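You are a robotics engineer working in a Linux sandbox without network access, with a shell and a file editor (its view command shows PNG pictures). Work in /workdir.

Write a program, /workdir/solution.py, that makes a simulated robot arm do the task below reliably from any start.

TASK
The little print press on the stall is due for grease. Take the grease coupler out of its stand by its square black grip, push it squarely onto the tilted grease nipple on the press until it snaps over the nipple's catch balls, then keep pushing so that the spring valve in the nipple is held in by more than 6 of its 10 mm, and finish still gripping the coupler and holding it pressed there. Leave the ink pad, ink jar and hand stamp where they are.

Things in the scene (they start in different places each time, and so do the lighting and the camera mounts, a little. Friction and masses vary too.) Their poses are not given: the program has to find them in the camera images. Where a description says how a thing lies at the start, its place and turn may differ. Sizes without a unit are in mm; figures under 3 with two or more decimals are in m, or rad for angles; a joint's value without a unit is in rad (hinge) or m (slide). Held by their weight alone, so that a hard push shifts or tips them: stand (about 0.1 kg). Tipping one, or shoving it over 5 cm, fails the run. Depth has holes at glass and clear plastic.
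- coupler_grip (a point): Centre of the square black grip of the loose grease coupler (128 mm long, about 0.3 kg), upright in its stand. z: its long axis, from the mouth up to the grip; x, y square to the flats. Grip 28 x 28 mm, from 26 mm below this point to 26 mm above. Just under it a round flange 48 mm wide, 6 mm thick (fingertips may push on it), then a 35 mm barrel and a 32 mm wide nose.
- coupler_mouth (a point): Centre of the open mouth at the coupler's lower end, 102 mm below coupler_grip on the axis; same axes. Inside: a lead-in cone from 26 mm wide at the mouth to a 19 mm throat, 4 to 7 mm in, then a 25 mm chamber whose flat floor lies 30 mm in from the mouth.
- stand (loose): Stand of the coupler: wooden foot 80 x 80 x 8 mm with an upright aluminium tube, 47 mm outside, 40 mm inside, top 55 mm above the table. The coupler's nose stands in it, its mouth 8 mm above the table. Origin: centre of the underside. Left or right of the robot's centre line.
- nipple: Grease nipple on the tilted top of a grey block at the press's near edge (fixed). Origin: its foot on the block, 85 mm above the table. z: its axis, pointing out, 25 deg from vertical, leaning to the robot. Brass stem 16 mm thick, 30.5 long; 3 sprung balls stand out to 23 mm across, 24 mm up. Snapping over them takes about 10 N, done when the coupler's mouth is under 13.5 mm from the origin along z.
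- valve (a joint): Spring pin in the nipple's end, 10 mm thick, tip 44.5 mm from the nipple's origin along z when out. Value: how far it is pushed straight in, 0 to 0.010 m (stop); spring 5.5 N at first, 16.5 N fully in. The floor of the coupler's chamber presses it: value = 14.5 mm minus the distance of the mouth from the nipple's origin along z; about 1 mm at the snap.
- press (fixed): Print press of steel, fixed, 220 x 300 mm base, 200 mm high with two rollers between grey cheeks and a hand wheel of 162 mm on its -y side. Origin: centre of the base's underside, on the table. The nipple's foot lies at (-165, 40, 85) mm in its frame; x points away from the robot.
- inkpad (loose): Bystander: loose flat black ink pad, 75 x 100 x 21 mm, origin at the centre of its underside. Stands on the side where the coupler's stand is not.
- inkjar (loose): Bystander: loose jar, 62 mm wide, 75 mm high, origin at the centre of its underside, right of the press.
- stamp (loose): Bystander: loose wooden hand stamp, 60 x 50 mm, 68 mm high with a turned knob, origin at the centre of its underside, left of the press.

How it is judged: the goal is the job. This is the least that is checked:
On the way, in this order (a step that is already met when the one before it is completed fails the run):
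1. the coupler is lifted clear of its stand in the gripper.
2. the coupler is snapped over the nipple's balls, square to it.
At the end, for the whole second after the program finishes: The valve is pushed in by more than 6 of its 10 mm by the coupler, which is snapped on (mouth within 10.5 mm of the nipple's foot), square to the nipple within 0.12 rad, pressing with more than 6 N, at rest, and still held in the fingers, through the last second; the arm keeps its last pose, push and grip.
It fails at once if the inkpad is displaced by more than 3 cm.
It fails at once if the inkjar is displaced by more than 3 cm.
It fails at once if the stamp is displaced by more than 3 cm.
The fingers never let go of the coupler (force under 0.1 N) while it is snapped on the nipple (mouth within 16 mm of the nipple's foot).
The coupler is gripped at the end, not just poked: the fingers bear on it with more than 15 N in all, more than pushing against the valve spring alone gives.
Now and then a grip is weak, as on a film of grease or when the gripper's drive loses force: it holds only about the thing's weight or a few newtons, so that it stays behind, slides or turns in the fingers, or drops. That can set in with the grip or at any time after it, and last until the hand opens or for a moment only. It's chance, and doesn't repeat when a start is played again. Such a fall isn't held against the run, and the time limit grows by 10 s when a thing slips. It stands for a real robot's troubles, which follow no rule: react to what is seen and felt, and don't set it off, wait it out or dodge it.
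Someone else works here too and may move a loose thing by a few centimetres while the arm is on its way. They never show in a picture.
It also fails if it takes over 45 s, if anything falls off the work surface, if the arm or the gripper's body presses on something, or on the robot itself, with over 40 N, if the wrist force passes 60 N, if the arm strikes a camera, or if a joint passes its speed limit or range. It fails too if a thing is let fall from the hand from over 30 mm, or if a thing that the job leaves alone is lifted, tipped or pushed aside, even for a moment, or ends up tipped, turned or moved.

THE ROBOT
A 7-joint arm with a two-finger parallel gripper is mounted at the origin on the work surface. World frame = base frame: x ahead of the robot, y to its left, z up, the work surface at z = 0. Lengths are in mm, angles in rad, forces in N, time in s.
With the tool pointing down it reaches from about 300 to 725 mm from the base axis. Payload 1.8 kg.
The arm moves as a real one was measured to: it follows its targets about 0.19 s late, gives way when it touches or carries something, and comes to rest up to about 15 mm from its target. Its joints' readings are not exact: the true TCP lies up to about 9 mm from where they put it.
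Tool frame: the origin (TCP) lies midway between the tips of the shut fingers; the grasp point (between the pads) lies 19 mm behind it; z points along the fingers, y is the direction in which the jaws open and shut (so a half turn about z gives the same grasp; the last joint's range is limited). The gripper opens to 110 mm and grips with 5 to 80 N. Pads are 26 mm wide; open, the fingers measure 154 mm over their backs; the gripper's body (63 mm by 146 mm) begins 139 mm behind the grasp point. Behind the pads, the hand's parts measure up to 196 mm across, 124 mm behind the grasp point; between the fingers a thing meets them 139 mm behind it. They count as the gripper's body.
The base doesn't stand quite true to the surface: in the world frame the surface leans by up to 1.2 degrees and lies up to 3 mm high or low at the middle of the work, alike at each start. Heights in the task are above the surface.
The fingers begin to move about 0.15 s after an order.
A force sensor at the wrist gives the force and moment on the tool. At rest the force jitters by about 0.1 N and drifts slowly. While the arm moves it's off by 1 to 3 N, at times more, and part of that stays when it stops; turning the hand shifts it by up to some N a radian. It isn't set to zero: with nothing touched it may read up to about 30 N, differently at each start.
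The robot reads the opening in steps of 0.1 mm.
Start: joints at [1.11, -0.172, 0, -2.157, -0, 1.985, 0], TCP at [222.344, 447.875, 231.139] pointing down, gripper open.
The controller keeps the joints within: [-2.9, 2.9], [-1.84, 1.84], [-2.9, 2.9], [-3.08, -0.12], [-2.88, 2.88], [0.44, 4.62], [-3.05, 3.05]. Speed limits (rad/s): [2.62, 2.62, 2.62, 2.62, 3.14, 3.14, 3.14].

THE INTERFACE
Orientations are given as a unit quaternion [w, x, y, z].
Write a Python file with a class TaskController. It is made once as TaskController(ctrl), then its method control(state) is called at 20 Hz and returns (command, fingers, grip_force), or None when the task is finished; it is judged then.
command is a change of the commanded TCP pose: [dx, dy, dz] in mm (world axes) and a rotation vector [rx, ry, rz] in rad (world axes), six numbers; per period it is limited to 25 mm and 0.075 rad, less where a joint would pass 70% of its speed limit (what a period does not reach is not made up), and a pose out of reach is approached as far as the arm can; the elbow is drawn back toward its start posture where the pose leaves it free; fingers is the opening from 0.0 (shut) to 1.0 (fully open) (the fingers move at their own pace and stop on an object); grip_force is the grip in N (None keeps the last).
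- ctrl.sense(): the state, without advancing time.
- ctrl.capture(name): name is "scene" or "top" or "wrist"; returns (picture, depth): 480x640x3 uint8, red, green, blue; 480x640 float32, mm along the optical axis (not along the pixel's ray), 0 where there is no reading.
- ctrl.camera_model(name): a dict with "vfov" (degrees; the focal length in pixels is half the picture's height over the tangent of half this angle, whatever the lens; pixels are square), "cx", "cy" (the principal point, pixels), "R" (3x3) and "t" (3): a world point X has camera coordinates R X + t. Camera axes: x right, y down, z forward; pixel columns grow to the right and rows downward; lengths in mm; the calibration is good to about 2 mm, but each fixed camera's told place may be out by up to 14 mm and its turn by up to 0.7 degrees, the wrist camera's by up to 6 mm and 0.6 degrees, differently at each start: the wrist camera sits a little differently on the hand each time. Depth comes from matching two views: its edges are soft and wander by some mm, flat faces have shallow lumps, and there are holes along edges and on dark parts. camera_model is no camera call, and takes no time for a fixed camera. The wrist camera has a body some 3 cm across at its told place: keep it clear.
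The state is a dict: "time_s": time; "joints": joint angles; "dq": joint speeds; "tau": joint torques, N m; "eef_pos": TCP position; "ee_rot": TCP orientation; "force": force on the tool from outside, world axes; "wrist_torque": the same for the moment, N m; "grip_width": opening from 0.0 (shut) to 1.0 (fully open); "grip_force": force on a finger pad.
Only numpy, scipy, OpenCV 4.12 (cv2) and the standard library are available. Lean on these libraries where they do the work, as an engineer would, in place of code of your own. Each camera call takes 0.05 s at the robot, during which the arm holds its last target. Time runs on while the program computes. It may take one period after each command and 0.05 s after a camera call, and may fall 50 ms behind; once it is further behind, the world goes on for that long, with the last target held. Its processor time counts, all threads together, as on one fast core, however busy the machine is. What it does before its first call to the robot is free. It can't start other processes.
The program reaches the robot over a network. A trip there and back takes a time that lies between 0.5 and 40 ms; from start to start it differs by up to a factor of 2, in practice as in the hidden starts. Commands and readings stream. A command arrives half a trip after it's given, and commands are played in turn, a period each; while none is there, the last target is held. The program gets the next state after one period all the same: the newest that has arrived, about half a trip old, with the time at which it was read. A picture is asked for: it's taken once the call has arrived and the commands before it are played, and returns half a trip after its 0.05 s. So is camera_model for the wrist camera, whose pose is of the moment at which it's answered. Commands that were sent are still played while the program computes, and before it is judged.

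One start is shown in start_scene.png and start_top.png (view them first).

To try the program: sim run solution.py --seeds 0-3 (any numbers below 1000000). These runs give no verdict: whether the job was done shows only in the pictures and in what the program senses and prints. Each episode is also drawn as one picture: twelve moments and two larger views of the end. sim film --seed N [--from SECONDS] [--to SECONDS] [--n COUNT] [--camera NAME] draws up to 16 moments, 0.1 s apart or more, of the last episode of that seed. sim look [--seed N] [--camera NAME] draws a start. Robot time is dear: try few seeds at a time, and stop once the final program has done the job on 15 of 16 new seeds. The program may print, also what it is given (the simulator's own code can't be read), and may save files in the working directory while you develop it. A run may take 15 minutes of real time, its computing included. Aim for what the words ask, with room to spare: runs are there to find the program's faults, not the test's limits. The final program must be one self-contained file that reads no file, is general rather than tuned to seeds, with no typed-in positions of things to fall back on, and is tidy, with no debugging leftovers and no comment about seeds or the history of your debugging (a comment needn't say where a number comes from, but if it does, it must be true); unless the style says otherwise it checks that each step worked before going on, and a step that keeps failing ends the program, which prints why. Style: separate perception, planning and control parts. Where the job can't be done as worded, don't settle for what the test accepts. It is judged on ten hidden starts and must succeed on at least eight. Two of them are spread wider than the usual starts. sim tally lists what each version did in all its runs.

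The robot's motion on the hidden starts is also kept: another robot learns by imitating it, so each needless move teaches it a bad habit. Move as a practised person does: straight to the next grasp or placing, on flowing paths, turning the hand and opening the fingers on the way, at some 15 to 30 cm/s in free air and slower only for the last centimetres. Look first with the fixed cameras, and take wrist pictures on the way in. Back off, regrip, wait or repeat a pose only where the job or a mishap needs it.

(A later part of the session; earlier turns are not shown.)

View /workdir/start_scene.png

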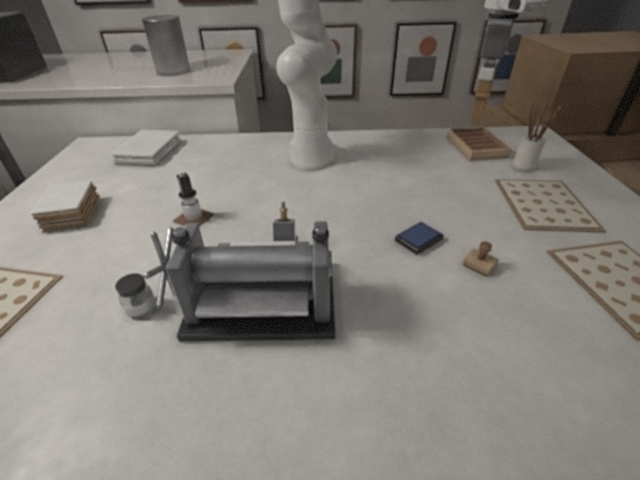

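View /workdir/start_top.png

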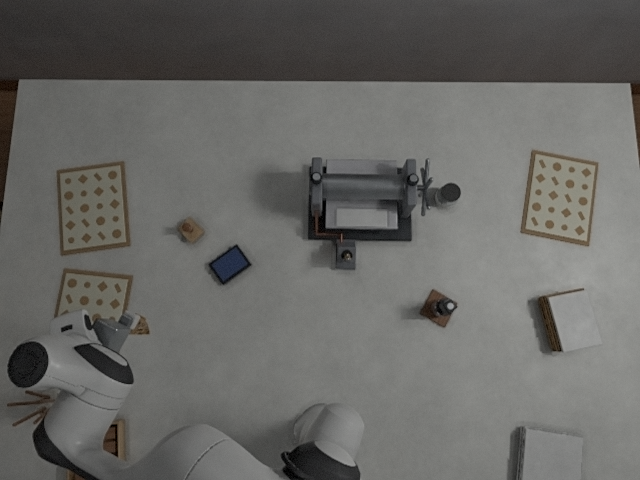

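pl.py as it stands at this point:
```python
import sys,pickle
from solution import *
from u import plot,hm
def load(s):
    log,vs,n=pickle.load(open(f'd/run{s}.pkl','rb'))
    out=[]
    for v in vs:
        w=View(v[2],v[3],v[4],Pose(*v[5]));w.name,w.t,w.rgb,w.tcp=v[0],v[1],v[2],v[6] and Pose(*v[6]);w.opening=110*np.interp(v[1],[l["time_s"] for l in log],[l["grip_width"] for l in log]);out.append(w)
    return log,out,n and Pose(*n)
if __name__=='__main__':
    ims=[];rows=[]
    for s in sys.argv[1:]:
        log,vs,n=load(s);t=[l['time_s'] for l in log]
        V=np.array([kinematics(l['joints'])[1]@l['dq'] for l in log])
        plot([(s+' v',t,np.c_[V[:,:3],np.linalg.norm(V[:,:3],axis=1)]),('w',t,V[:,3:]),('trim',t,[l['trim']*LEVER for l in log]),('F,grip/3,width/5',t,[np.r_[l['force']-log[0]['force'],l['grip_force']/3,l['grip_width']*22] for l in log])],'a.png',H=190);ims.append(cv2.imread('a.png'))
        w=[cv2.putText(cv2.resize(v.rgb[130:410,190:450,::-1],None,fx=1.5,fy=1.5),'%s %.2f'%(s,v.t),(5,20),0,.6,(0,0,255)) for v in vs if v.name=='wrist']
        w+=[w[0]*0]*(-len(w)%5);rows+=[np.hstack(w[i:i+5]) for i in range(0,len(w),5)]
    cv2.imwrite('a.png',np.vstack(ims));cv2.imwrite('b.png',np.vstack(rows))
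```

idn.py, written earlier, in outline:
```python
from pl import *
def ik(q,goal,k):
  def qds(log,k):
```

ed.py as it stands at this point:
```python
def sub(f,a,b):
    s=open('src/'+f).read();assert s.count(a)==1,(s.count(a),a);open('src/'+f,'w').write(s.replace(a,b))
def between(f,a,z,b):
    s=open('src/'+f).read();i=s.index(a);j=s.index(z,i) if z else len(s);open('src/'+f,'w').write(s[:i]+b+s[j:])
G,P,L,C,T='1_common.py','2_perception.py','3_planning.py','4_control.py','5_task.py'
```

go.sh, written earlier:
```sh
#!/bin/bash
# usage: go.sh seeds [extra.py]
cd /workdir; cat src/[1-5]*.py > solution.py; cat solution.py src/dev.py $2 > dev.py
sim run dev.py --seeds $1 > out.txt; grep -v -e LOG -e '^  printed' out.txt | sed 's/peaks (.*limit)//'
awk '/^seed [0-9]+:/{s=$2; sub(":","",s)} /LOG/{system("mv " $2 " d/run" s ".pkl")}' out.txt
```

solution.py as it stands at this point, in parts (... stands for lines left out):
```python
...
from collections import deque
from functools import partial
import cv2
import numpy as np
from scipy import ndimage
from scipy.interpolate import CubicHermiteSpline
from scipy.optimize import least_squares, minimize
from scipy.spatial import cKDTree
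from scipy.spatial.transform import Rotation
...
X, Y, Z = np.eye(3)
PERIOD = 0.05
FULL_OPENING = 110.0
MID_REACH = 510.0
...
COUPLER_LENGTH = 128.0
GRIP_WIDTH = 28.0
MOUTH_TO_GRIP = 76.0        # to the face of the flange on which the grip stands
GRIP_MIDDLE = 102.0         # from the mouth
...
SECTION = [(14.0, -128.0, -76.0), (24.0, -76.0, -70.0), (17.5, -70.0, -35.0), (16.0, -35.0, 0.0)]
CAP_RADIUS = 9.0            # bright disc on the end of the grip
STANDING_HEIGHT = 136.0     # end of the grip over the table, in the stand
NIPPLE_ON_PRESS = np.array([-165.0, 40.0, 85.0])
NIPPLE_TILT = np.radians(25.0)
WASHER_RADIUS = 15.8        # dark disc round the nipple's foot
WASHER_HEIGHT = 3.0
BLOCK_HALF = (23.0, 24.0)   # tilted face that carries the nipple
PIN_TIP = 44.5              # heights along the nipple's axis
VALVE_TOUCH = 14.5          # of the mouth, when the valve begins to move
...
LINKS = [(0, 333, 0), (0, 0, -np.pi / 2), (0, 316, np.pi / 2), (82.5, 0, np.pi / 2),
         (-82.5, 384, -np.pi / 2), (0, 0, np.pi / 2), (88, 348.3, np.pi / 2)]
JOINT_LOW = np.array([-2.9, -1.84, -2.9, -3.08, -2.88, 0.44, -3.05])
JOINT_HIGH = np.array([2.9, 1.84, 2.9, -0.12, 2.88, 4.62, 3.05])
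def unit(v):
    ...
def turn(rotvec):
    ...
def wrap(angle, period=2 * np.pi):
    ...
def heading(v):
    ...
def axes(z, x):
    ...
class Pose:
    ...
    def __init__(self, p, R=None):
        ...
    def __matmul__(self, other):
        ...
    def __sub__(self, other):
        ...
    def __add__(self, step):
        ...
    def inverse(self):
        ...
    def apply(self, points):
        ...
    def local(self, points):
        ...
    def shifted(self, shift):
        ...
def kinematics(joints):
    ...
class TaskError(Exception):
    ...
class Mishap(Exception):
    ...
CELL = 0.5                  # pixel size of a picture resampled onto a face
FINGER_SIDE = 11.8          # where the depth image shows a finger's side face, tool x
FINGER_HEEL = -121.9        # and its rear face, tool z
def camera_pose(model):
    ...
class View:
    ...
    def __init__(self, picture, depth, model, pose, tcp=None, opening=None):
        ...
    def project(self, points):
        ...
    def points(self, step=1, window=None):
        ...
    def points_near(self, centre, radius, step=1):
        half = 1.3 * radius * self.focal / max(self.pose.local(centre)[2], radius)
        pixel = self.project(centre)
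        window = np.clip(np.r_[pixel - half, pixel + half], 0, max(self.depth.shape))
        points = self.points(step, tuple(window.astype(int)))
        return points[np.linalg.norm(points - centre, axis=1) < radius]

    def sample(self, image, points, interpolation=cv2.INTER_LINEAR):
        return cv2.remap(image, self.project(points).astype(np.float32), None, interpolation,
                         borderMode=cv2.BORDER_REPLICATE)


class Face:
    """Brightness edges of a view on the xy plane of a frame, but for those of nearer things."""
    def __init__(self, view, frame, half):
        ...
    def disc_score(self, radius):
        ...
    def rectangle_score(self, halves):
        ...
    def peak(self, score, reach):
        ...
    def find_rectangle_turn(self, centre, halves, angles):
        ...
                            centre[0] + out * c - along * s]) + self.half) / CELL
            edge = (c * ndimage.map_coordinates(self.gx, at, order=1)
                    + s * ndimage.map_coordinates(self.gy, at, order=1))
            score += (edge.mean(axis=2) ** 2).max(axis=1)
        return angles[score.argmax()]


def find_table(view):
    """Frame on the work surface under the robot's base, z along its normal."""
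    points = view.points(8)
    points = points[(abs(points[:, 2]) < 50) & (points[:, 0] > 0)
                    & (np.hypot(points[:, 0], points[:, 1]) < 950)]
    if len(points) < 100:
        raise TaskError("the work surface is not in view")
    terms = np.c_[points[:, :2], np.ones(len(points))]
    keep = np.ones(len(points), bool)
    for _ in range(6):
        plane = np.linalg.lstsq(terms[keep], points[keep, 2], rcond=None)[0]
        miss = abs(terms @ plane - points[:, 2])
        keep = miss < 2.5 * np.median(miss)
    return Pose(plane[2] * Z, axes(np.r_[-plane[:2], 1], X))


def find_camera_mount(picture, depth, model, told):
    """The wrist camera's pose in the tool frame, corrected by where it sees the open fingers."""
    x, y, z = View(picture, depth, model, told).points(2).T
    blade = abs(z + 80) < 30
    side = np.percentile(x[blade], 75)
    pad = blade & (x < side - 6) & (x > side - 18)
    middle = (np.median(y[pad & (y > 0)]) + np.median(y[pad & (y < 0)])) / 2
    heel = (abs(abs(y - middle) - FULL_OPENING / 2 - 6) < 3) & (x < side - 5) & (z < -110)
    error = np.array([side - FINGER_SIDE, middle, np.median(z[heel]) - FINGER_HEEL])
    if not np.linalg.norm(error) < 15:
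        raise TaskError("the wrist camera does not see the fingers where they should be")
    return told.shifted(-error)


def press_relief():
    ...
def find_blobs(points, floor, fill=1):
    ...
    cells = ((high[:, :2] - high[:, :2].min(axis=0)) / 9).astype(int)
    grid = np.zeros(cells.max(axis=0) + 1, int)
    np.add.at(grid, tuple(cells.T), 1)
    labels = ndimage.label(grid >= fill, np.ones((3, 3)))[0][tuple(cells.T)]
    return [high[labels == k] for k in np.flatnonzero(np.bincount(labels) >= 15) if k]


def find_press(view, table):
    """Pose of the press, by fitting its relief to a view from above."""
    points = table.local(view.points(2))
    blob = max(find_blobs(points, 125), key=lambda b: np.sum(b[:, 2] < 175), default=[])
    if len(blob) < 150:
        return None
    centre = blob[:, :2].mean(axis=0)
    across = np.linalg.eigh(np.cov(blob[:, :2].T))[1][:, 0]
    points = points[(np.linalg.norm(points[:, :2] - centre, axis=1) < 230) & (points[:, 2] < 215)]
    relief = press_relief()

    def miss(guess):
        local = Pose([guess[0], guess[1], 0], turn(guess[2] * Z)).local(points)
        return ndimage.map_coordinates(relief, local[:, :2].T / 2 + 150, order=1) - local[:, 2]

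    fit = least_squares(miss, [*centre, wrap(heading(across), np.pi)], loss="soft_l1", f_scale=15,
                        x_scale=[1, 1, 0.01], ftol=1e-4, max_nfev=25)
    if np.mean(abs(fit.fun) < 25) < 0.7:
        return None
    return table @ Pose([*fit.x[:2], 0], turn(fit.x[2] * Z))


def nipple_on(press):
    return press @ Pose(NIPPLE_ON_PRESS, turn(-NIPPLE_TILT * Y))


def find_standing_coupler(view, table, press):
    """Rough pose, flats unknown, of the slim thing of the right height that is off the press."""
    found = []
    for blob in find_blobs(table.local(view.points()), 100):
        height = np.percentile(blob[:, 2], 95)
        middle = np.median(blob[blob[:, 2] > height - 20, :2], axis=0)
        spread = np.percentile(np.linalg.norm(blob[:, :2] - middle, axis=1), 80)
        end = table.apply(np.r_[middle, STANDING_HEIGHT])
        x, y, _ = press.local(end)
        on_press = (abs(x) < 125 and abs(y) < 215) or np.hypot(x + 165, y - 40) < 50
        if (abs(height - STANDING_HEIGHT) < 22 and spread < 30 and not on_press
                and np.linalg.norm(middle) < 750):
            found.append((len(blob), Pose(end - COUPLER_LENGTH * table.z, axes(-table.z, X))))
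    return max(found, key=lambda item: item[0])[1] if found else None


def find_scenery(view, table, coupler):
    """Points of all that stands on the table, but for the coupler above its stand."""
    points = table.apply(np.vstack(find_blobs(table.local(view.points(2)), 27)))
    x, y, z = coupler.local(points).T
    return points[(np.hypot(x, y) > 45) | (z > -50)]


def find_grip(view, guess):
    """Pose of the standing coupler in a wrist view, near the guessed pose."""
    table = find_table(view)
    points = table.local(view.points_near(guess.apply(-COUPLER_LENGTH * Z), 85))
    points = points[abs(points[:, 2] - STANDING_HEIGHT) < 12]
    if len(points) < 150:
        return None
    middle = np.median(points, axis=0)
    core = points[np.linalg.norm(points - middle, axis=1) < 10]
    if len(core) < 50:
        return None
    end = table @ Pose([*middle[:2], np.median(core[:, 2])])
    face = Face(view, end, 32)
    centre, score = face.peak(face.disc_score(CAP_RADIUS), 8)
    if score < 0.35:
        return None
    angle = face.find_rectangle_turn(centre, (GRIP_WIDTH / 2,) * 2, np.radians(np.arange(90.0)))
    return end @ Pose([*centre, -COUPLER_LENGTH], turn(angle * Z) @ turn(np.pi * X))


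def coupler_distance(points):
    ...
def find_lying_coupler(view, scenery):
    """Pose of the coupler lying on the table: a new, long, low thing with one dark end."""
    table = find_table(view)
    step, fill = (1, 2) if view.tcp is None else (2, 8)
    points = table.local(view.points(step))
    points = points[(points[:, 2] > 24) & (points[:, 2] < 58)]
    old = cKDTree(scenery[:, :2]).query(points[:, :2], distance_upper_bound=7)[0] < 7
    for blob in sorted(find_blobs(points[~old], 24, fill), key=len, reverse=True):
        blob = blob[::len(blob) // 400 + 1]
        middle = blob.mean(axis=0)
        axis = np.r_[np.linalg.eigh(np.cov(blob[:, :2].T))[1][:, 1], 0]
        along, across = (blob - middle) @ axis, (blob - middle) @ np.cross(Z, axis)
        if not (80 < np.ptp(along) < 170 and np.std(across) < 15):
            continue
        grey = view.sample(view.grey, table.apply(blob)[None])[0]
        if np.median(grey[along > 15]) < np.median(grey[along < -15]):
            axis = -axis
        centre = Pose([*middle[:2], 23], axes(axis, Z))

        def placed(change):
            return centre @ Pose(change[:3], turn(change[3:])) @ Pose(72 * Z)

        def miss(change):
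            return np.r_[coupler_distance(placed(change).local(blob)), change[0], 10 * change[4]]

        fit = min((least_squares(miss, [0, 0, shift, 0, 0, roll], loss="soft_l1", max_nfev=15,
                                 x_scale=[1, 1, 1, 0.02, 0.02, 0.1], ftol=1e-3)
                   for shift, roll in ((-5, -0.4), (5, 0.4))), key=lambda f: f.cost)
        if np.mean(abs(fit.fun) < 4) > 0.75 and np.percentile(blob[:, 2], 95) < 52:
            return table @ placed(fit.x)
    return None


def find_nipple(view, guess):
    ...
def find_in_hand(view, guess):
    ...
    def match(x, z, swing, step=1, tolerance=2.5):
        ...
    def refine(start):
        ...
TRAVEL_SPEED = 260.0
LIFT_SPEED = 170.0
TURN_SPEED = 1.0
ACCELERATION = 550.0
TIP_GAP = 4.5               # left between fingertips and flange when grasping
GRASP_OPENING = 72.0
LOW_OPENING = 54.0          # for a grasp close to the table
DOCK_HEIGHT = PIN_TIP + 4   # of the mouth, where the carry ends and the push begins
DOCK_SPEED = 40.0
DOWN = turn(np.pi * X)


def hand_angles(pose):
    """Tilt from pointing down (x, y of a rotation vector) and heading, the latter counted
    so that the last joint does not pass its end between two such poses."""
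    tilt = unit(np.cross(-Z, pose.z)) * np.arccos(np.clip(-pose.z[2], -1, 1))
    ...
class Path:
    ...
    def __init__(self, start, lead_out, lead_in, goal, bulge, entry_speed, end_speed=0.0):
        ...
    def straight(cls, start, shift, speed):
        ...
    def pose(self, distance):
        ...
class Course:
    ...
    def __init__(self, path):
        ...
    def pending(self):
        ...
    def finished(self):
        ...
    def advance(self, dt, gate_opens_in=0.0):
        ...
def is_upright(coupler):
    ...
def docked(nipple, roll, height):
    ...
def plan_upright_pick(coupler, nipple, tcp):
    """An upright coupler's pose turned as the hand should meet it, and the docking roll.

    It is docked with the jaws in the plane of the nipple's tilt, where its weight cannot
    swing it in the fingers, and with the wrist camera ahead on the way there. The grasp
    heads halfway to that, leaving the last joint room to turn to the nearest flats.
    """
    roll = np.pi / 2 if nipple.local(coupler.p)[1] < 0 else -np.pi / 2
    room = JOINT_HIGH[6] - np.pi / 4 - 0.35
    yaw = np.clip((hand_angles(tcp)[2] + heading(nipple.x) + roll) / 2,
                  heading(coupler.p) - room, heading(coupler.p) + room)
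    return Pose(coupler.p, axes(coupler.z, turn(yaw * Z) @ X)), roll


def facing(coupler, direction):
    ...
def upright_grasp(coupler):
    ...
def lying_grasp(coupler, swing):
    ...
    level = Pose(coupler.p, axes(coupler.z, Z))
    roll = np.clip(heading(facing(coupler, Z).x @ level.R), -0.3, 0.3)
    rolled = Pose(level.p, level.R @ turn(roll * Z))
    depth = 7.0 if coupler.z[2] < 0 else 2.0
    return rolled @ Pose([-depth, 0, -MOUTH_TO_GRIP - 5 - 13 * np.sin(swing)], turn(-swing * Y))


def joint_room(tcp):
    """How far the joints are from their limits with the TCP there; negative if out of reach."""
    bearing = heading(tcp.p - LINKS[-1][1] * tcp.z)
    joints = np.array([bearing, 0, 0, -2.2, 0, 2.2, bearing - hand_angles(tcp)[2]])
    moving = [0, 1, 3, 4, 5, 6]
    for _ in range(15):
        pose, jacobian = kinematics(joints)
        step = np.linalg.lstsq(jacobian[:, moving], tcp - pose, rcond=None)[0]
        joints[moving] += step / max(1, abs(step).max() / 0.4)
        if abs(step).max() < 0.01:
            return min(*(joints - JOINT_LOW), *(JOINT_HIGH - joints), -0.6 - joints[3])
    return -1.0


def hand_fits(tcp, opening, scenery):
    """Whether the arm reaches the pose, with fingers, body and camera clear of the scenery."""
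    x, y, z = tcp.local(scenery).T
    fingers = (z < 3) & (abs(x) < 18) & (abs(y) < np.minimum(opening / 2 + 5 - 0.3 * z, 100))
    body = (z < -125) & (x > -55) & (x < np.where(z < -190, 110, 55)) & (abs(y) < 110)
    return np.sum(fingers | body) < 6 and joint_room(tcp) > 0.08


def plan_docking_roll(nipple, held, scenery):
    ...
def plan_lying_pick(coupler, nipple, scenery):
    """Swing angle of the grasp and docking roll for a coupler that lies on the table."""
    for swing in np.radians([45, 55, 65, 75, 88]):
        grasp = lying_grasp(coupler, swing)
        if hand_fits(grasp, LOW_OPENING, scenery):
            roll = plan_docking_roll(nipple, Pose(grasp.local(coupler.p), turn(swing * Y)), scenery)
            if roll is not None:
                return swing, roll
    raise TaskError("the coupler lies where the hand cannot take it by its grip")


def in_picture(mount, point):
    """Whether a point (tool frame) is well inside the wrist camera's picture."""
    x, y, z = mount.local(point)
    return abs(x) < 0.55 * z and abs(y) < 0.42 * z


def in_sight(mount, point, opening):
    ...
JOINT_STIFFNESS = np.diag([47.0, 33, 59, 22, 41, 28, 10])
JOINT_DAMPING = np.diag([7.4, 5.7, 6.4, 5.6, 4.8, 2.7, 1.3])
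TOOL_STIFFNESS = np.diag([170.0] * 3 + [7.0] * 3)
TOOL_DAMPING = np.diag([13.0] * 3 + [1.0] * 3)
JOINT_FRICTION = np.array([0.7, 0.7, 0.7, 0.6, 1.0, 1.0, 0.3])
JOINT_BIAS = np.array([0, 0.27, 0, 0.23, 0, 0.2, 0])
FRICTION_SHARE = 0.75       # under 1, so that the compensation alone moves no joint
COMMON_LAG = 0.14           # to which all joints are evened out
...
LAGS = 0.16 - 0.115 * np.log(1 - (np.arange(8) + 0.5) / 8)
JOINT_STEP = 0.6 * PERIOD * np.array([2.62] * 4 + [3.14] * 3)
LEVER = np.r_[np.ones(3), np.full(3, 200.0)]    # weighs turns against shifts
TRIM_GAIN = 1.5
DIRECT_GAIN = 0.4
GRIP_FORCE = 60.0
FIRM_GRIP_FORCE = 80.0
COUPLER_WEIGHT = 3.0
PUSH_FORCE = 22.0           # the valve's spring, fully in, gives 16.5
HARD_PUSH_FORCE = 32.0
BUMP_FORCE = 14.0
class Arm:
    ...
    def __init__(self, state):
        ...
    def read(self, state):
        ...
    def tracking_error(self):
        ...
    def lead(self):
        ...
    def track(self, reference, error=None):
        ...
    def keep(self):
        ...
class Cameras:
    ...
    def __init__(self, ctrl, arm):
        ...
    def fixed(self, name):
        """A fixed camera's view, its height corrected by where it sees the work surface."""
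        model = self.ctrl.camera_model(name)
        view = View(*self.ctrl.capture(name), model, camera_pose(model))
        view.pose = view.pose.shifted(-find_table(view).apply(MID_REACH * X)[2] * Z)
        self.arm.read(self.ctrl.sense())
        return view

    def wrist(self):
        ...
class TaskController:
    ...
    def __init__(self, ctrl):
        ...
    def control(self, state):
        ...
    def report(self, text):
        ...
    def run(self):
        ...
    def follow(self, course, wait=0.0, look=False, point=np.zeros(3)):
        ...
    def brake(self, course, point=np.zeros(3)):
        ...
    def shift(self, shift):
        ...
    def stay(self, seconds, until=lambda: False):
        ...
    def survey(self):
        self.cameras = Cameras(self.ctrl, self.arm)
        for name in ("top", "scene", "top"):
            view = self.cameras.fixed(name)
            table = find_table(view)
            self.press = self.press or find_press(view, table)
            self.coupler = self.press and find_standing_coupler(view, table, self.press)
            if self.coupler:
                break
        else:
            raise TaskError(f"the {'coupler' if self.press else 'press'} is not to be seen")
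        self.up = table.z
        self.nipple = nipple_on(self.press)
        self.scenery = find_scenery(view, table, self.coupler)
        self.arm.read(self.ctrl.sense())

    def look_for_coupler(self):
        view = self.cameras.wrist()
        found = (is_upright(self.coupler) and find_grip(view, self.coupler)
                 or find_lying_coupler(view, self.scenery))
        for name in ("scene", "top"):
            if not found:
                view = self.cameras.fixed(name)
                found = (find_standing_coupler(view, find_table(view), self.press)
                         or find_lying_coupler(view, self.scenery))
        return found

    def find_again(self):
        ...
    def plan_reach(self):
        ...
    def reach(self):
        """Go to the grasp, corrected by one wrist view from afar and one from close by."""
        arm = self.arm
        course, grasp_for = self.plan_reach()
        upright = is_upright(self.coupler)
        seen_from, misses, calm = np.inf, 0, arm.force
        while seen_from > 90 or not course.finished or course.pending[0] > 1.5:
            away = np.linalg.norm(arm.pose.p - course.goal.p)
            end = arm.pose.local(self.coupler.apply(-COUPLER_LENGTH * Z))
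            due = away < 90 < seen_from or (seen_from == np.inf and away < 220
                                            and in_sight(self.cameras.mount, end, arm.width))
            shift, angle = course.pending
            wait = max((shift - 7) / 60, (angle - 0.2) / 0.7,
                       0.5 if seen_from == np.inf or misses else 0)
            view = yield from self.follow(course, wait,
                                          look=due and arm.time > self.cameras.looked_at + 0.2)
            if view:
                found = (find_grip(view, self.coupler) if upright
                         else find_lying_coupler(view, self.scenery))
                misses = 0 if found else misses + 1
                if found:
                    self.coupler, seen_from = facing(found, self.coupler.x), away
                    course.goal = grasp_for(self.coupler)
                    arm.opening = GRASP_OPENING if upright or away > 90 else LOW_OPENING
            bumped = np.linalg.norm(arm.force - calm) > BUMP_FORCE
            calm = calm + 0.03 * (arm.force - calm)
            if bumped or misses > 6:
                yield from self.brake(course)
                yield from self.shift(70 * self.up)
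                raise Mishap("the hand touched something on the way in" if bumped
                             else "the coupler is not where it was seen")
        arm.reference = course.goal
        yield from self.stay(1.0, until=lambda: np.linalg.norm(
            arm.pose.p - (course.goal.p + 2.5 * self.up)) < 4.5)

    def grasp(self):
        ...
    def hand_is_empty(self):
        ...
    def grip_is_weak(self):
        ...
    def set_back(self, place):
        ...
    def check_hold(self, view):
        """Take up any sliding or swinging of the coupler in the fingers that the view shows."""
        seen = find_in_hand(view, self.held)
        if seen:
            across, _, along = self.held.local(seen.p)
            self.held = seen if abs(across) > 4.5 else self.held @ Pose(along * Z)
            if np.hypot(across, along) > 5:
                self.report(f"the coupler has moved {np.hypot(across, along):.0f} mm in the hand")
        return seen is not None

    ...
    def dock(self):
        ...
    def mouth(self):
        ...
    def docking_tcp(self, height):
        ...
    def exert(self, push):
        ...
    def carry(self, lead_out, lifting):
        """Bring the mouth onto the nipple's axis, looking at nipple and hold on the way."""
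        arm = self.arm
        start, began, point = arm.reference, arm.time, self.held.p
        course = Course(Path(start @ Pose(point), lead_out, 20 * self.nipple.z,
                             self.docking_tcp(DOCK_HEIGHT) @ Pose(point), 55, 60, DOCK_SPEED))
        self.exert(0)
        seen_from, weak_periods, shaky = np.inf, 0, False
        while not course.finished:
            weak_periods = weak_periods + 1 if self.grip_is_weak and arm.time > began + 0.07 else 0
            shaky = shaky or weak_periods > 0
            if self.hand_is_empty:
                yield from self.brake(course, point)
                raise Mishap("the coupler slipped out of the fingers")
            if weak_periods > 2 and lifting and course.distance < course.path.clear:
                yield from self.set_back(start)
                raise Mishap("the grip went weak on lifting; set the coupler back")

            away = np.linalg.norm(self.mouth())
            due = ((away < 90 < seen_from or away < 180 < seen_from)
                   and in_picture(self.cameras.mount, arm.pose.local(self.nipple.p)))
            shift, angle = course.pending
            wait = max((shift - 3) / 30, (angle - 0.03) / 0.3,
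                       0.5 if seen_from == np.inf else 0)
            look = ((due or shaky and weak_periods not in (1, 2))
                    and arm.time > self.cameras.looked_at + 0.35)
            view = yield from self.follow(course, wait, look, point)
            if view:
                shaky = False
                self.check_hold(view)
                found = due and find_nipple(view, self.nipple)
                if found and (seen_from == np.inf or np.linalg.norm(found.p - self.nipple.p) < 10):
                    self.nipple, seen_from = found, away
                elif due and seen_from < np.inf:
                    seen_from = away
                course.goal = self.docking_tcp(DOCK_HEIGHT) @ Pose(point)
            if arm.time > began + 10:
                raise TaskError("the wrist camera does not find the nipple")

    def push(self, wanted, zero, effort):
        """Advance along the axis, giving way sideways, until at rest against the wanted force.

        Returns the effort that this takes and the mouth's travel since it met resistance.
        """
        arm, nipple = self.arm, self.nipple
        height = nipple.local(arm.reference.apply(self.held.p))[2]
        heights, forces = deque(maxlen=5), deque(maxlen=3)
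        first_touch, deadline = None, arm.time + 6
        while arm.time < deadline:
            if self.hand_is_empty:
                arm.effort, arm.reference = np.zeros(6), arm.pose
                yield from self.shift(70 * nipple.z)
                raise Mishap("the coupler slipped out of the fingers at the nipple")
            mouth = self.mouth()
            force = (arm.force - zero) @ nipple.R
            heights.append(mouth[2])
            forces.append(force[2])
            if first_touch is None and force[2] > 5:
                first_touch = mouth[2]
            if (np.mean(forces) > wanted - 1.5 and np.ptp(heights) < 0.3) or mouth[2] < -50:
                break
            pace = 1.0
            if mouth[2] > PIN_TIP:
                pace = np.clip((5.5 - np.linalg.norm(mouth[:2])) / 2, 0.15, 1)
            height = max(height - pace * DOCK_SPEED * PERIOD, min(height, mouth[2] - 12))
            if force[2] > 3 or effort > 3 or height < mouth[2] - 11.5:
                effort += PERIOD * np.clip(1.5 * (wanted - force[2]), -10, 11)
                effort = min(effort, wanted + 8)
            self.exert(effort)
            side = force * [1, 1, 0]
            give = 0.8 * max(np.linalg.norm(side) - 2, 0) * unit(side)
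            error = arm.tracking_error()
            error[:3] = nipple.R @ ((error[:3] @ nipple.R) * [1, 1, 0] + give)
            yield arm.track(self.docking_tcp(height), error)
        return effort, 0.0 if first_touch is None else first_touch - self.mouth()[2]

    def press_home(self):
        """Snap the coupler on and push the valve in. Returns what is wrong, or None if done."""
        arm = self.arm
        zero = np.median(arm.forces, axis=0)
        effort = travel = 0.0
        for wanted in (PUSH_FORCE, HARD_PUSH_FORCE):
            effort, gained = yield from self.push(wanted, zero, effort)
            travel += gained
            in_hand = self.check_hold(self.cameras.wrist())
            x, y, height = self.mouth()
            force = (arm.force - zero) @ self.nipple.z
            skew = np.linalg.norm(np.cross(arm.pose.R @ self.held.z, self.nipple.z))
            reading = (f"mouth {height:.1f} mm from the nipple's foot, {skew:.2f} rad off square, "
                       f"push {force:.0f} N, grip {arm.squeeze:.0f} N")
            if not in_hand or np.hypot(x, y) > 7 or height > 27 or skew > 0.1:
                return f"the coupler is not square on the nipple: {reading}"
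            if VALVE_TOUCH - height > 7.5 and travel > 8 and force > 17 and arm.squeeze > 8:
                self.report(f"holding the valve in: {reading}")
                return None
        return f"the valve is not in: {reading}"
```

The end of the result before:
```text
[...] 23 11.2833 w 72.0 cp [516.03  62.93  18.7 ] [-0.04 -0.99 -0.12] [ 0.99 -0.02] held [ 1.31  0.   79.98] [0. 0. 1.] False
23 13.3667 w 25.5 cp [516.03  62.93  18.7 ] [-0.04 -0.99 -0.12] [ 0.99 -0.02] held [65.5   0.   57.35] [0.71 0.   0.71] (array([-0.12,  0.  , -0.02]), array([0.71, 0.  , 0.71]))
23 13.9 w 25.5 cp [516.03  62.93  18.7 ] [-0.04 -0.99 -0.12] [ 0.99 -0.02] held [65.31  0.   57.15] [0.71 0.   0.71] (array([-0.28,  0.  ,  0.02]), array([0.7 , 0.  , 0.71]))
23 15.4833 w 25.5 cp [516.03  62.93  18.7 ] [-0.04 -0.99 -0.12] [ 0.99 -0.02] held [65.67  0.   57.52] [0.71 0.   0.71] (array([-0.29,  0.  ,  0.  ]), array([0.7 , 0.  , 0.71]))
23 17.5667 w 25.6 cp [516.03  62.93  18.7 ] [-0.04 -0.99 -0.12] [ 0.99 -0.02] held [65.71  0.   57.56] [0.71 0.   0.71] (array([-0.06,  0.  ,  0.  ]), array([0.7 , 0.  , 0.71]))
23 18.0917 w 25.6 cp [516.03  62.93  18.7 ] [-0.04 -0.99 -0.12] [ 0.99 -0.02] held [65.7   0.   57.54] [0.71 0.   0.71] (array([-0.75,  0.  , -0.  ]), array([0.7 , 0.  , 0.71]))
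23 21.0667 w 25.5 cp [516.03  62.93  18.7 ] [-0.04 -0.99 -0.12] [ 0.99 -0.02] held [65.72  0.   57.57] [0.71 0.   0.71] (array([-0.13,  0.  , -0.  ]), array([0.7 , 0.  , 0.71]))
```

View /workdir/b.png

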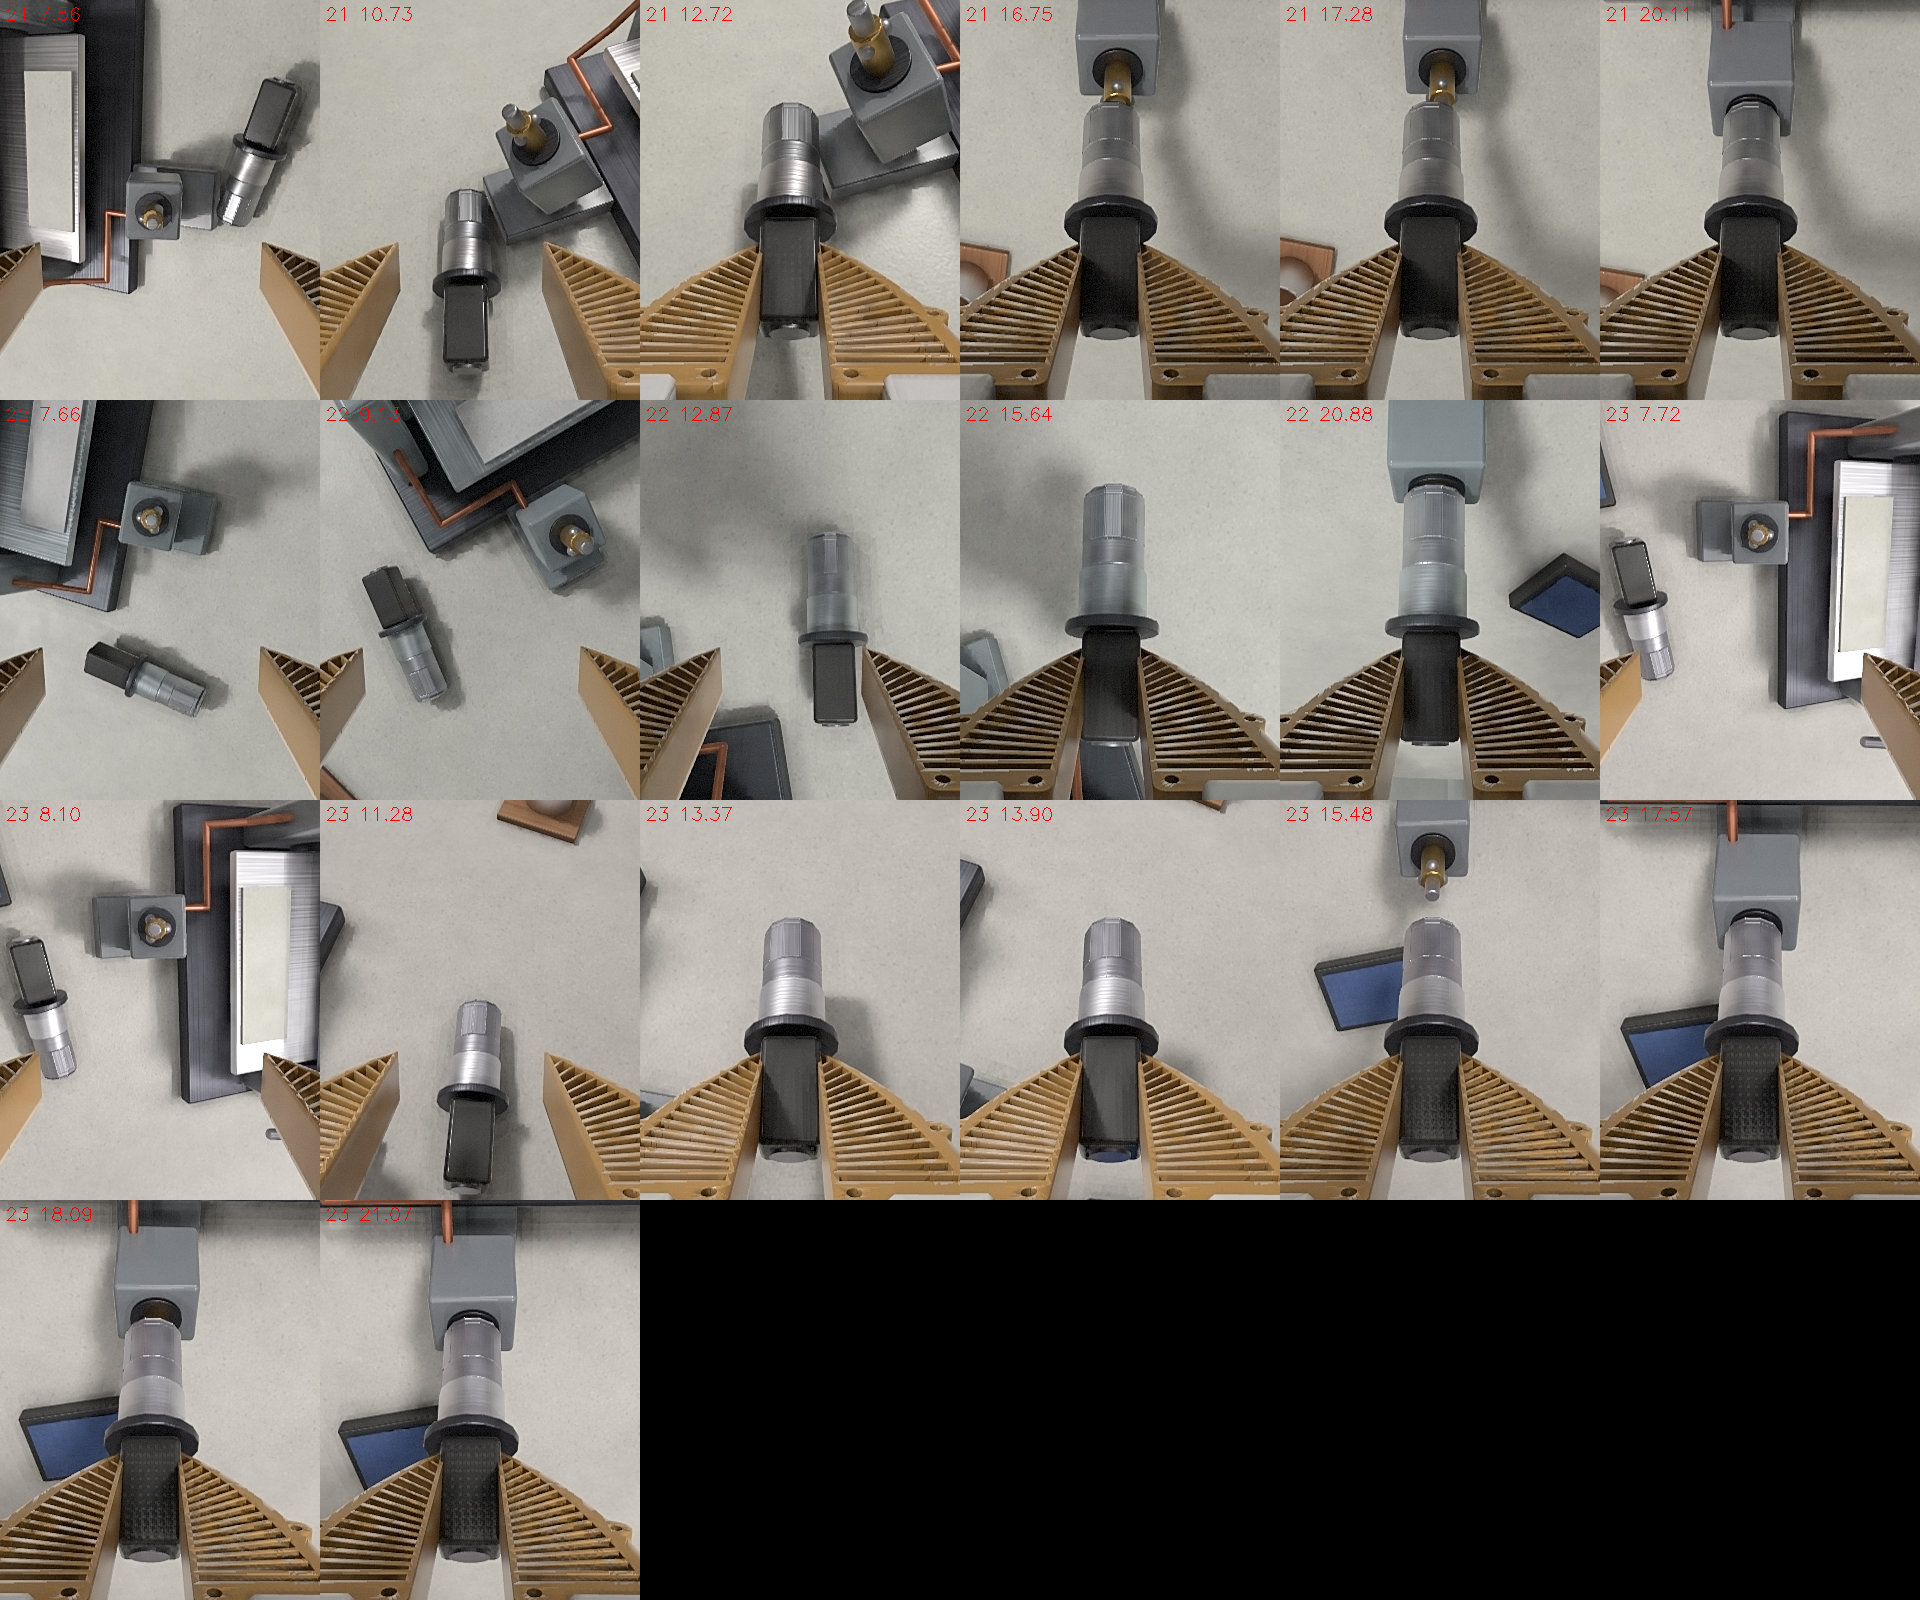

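```bash
cd /workdir; cat > t7.py <<'E'
from pl import *
from idn import ik,Q0
np.set_printoptions(precision=2,suppress=True,linewidth=220)
for s in (21,22,23):
    log,vs,n=load(s)
    for v in vs[3:]:
        if v.name=='wrist': f=find_nipple(v,n.shifted([5,6,0]));print(s,v.t,v.project(n.p),f and n.local(f.p))
for s in list(range(4,18))+[21,22,23]:
    log,vs,n=load(s);Q=np.array([l['joints'] for l in log]);print(s,n.p,Q.min(0),Q.max(0))
for x in (400,430,460,490):
    g=docked(Pose([x,0,90],turn(-NIPPLE_TILT*Y)),np.pi/2,90)@Pose(-80*Z);q=np.array([0,-.3,0,-2.5,0,2.6,-1.5])
    for _ in range(4):q=ik(q,g,0)
    print(x,q)
E
python3 t7.py
```

```text
21 5.0583 [237.79  82.84] [0.52 7.67 3.31]
21 5.5917 [298.86 185.62] [-0.15  7.36  2.36]
21 6.425 [306.91 218.27] [-1.73  8.93  2.13]
21 6.8083 [310.48 218.48] [-1.53  8.79  2.28]
21 7.1833 [314.08 218.79] [-1.54  8.34  2.21]
21 7.5583 [311.39 220.03] [-1.49  8.58  2.23]
21 10.7333 [392.76 159.01] [-9.71  4.33 -2.64]
21 12.7167 [422.92  85.99] [-9.13  5.52 -0.28]
21 16.75 [317.22  87.08] [-0.44 -0.17 -0.86]
21 17.2833 [321.61  86.19] [ 0.25 -0.01  0.05]
21 20.1083 [311.34 131.55] [ 0.33 -0.06 -1.01]
22 5.5917 [355.93  63.01] [-0.84 -3.49  2.49]
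22 6.5167 [299.  132.7] [-2.71 -1.81  0.98]
22 6.9 [301.02 136.7 ] [-2.99 -2.12  1.1 ]
22 7.275 [304.3  137.76] [-2.76 -2.05  0.98]
22 7.6583 [306.07 138.91] [-2.79 -2.19  1.07]
22 9.1333 [405.88 153.36] [-0.51 -0.63  1.09]
22 12.8667 [ 87.8  290.33] [ 1.37  1.09 -0.08]
22 15.6417 [105.96 313.25] [0.02 0.24 0.1 ]
22 20.875 [308.26 103.18] [-1.16 -4.08 -0.59]
23 6.4583 [344.39  40.91] [ 1.11  1.14 -1.48]
23 7.3333 [320.03 153.04] [1.56 4.6  1.11]
23 7.7167 [317.13 158.36] [1.71 4.03 1.15]
23 8.1 [314.66 152.66] [1.82 4.31 0.97]
23 11.2833 [125.63 341.59] None
23 13.3667 [ 97.53 309.96] None
23 13.9 [126.16 302.21] [1.57 8.46 3.17]
23 15.4833 [309.98  70.95] [-0.13 -1.66 -1.46]
23 17.5667 [315.75 145.05] [-0.22  0.02 -0.84]
23 18.0917 [316.04 133.13] [-0.29  0.05  0.13]
23 21.0667 [311.58 146.3 ] [-0.17 -0.61 -1.14]
4 [606.23   7.25  91.29] [-0.21 -0.82 -0.78 -2.66 -0.36  1.87 -2.53] [ 1.11  0.1   0.3  -2.14  0.03  2.73  0.  ]
5 [612.49 181.12  90.98] [ 0.32 -0.29 -0.08 -2.43 -0.46  1.99 -0.  ] [ 1.11  0.02  0.05 -2.16  0.    2.67  2.41]
6 [515.23   2.39  91.51] [ 0.08 -0.79 -0.11 -2.84 -0.22  1.97 -0.  ] [ 1.11 -0.12 -0.   -2.16  0.    2.76  1.84]
7 [550.76   6.06  90.58] [-0.36 -0.87 -0.79 -2.74 -0.37  1.81 -1.88] [ 1.11  0.14  0.24 -2.12  0.04  2.77  0.  ]
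8 [482.72  54.31  89.79] [ 0.16 -0.91 -0.11 -2.91 -0.06  1.97 -0.  ] [ 1.11 -0.17 -0.   -2.16  0.    2.72  1.53]
9 [588.87  -4.82  88.54] [ 0.14 -0.48 -0.22 -2.61 -0.1   1.97 -0.  ] [ 1.11  0.08 -0.   -2.11  0.07  2.78  1.41]
10 [600.73  59.28  90.8 ] [-0.01 -0.77 -0.7  -2.6  -0.35  1.85 -1.75] [ 1.11 -0.17  0.19 -2.16  0.    2.71  0.  ]
11 [563.67  -7.64  89.83] [-0.11 -0.64 -0.15 -2.67 -0.29  1.96 -0.01] [ 1.11 -0.14  0.17 -2.16  0.    2.73  2.15]
12 [561.85  71.37  89.1 ] [-0.16 -0.76 -0.75 -2.67 -0.33  1.86 -1.67] [ 1.11  0.09  0.24 -2.16  0.02  2.71  0.  ]
13 [587.14  14.16  91.91] [-0.2  -0.78 -0.79 -2.63 -0.34  1.85 -1.66] [ 1.11  0.07  0.13 -2.16  0.02  2.77  0.  ]
14 [535.49  48.48  90.56] [ 0.15 -0.75 -0.16 -2.77 -0.09  1.98 -0.  ] [ 1.11 -0.02 -0.   -2.16  0.    2.75  1.53]
15 [569.02 205.99  92.24] [ 0.29 -0.41 -0.1  -2.47 -0.53  1.96 -0.  ] [ 1.11 -0.06  0.25 -2.16  0.    2.55  2.75]
16 [571.64 -73.62  90.68] [-0.28 -0.91 -0.79 -2.68 -0.41  1.78 -1.62] [ 1.11  0.01 -0.   -2.16  0.    2.8   0.  ]
17 [586.23  15.88  89.23] [-0.03 -0.61 -0.15 -2.67 -0.16  1.96 -0.  ] [ 1.11 -0.09  0.1  -2.16  0.    2.77  1.82]
21 [613.06   7.7   89.28] [-0.04 -0.4  -1.18 -2.58 -0.3   1.5  -2.37] [ 1.11  0.46  0.01 -1.45  1.21  2.64  2.14]
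22 [ 559.74 -129.63   91.13] [-0.05 -0.62 -0.31 -2.66 -0.23  1.06 -2.86] [ 1.11  0.82  0.05 -0.97  0.04  2.43  1.05]
23 [616.06 166.38  86.8 ] [-0.03 -0.68 -0.65 -2.54 -0.56  1.48 -1.61] [ 1.11  0.55  0.35 -1.33  0.15  2.45  2.51]
400 [ 0.01 -1.35 -0.01 -3.03 -0.01  2.12 -1.56]
430 [ 0.01 -1.18 -0.01 -2.98 -0.01  2.23 -1.56]
460 [ 0.01 -1.03 -0.01 -2.93 -0.01  2.33 -1.56]
490 [ 0.01 -0.89 -0.01 -2.86 -0.01  2.4  -1.56]
```

```bash
cd /workdir; python3 - <<'E'
from ed import *
between(L,"def joint_room","    bearing = heading(tcp.p",'''def joints_for(tcp):
    """Joint angles, elbow up, that put the TCP there; None if it is out of reach."""
''')
sub(L,"            return min(*(joints - JOINT_LOW), *(JOINT_HIGH - joints), -0.6 - joints[3])\n    return -1.0","            return joints\n    return None")
sub(L,"    return np.sum(fingers | body) < 6 and joint_room(tcp) > 0.08","""    joints = joints_for(tcp) if np.sum(fingers | body) < 6 else None
    return (joints is not None and ELBOW_RANGE[0] < joints[3] < ELBOW_RANGE[1]
            and np.all((joints > JOINT_LOW + 0.08) & (joints < JOINT_HIGH - 0.08)))""")
sub(L,"DOWN = turn","ELBOW_RANGE = (-2.85, -0.6)     # neither folded onto the shoulder nor stretched\nDOWN = turn")
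sub(L,"        if hand_fits(grasp, LOW_OPENING, scenery):","        if all(hand_fits(grasp.shifted(h * Z), LOW_OPENING, scenery) for h in (0, 70, 140)):")
sub(L,"""    roll = np.pi / 2 if nipple.local(coupler.p)[1] < 0 else -np.pi / 2
""","""    side = 1 if nipple.local(coupler.p)[1] < 0 else -1
    for roll in side * np.radians(np.arange(90, 0, -15)):
        joints = joints_for(upright_grasp(docked(nipple, roll, DOCK_HEIGHT)))
        if joints is not None and abs(joints[6]) < JOINT_HIGH[6] - 0.35:
            break
""")
sub(L,"heads halfway to that, leaving the last joint room to turn to the nearest flats.","heads halfway to that. Both give way where the last joint would come near its end.")
sub(L,"abs(y) < 0.42 * z","abs(y) < 0.44 * z")
sub(T,"            away = np.linalg.norm(self.mouth())\n","            away = max(np.linalg.norm(self.mouth()), course.path.length - course.distance)\n")
between(T,"                if found and (seen_from == np.inf","                course.goal = self.dock",'''                if found and (seen_from == np.inf or np.linalg.norm(found.p - self.nipple.p) < 15):
                    self.nipple = found.shifted(self.drift(view, course.goal @ Pose(-point)))
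                    seen_from = away
''')
sub(T,"                    self.coupler, seen_from = facing(found, self.coupler.x), away\n","""                    found = found.shifted(self.drift(view, course.goal))
                    self.coupler, seen_from = facing(found, self.coupler.x), away
""")
sub(T,"    def look_for_coupler",'''    def drift(self, view, goal):
        """How far things in a wrist view will seem to have moved once the TCP is at the goal.

        The joints misreport the hand's tilt by as much as the table leans amiss in the view.
        """
        return np.cross(np.cross(view.table.z, self.up), goal.p - view.tcp.p)

    def look_for_coupler''')
sub(T,"in_hand = self.check_hold","self.check_hold");sub(T,"not in_hand or np.hypot(x, y) > 7 or","np.hypot(x, y) > 14 or");sub(T,"        return seen is not None\n","")
sub(T,"""            error[:3] = nipple.R @ ((error[:3] @ nipple.R) * [1, 1, 0] + give)""","""            aim = 1.0 if first_touch is None or mouth[2] > PIN_TIP - 6 else 0.3
            error[:3] = nipple.R @ ((error[:3] @ nipple.R) * [aim, aim, 0] + give)""")
# table as a property of the view
s=open('src/'+P).read();i=s.index("def find_table");j=s.index("def find_camera_mount");body=s[i:j];s=s[:i]+s[j:]
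body=body.replace("def find_table(view)","@cached_property\ndef table(self)").replace("view.points","self.points").rstrip()
body=''.join('    '+l+'\n' for l in body.split('\n'))
s=s.replace("    def sample(self",body+"\n    def sample(self").replace("find_table(view)","view.table")
s=s.replace("find_press(view, table)","find_press(view)").replace("(view, table, press)","(view, press)").replace("(view, table, coupler)","(view, coupler)")
s=s.replace("    points = table.local(view.points(2))\n","    table = view.table\n    points = table.local(view.points(2))\n").replace("    found = []\n","    table, found = view.table, []\n").replace("    points = table.apply(np.vstack","    table = view.table\n    points = table.apply(np.vstack").replace("    up = view.table.z\n    upright = axes(up,","    upright = axes(view.table.z,")
open('src/'+P,'w').write(s)
sub(C,"""        view = View(*self.ctrl.capture(name), model, camera_pose(model))
        view.pose = view.pose.shifted(-find_table(view).apply(MID_REACH * X)[2] * Z)
""","""        view = View(*self.ctrl.capture(name), model, camera_pose(model))
        error = view.table.apply(MID_REACH * X)[2] * Z
        view.pose, view.table = view.pose.shifted(-error), view.table.shifted(-error)
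""")
sub(T,"            table = find_table(view)\n","");sub(T,"find_press(view, table)","find_press(view)");sub(T,"(view, table, self.press)","(view, self.press)");sub(T,"(view, find_table(view), self.press)","(view, self.press)");sub(T,"(view, table, self.coupler)","(view, self.coupler)");sub(T,"= table.z","= view.table.z")
sub(T,"abs(across) > 4.5","abs(across) > 5")
E
cat > src/fold.py <<'E'
def _run(s):
    s.survey(); a=s.arm; a.opening=28
    g=upright_grasp(docked(Pose([480,0,90],turn(-NIPPLE_TILT*Y)),np.pi/2,10))
    c=Course(Path(a.reference,np.zeros(3),-80*g.z,g,50,100))
    while not c.finished: yield from s.follow(c)
    c=Course(Path.straight(a.reference,-130*X,40));f0=a.force;t0=None
    while not c.finished:
        c.speed=0; yield from s.follow(c)
        tau=a.state['tau']
        if int(c.distance)%8==0: print(a.pose.apply(90*Z),a.state['joints'],tau)
        if c.distance>20 and np.linalg.norm(a.pose.p-a.reference.p)>16: print('stall',a.pose.apply(90*Z),a.state['joints'],tau);return
_Base.run=_run
E
./go.sh 4 src/fold.py
```

```text
seed 4: stopped at 0.00 s: the program stopped with an error, or used up its computing time (0.0 s)
  : {'wrist_N': 0.0, 'joint_speed': 0.0}
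    Traceback (most recent call last):
      File "/workdir/dev.py", line 142, in <module>
        class View:
      File "/workdir/dev.py", line 176, in View
        @cached_property
         ^^^^^^^^^^^^^^^
    NameError: name 'cached_property' is not defined
1 run
```

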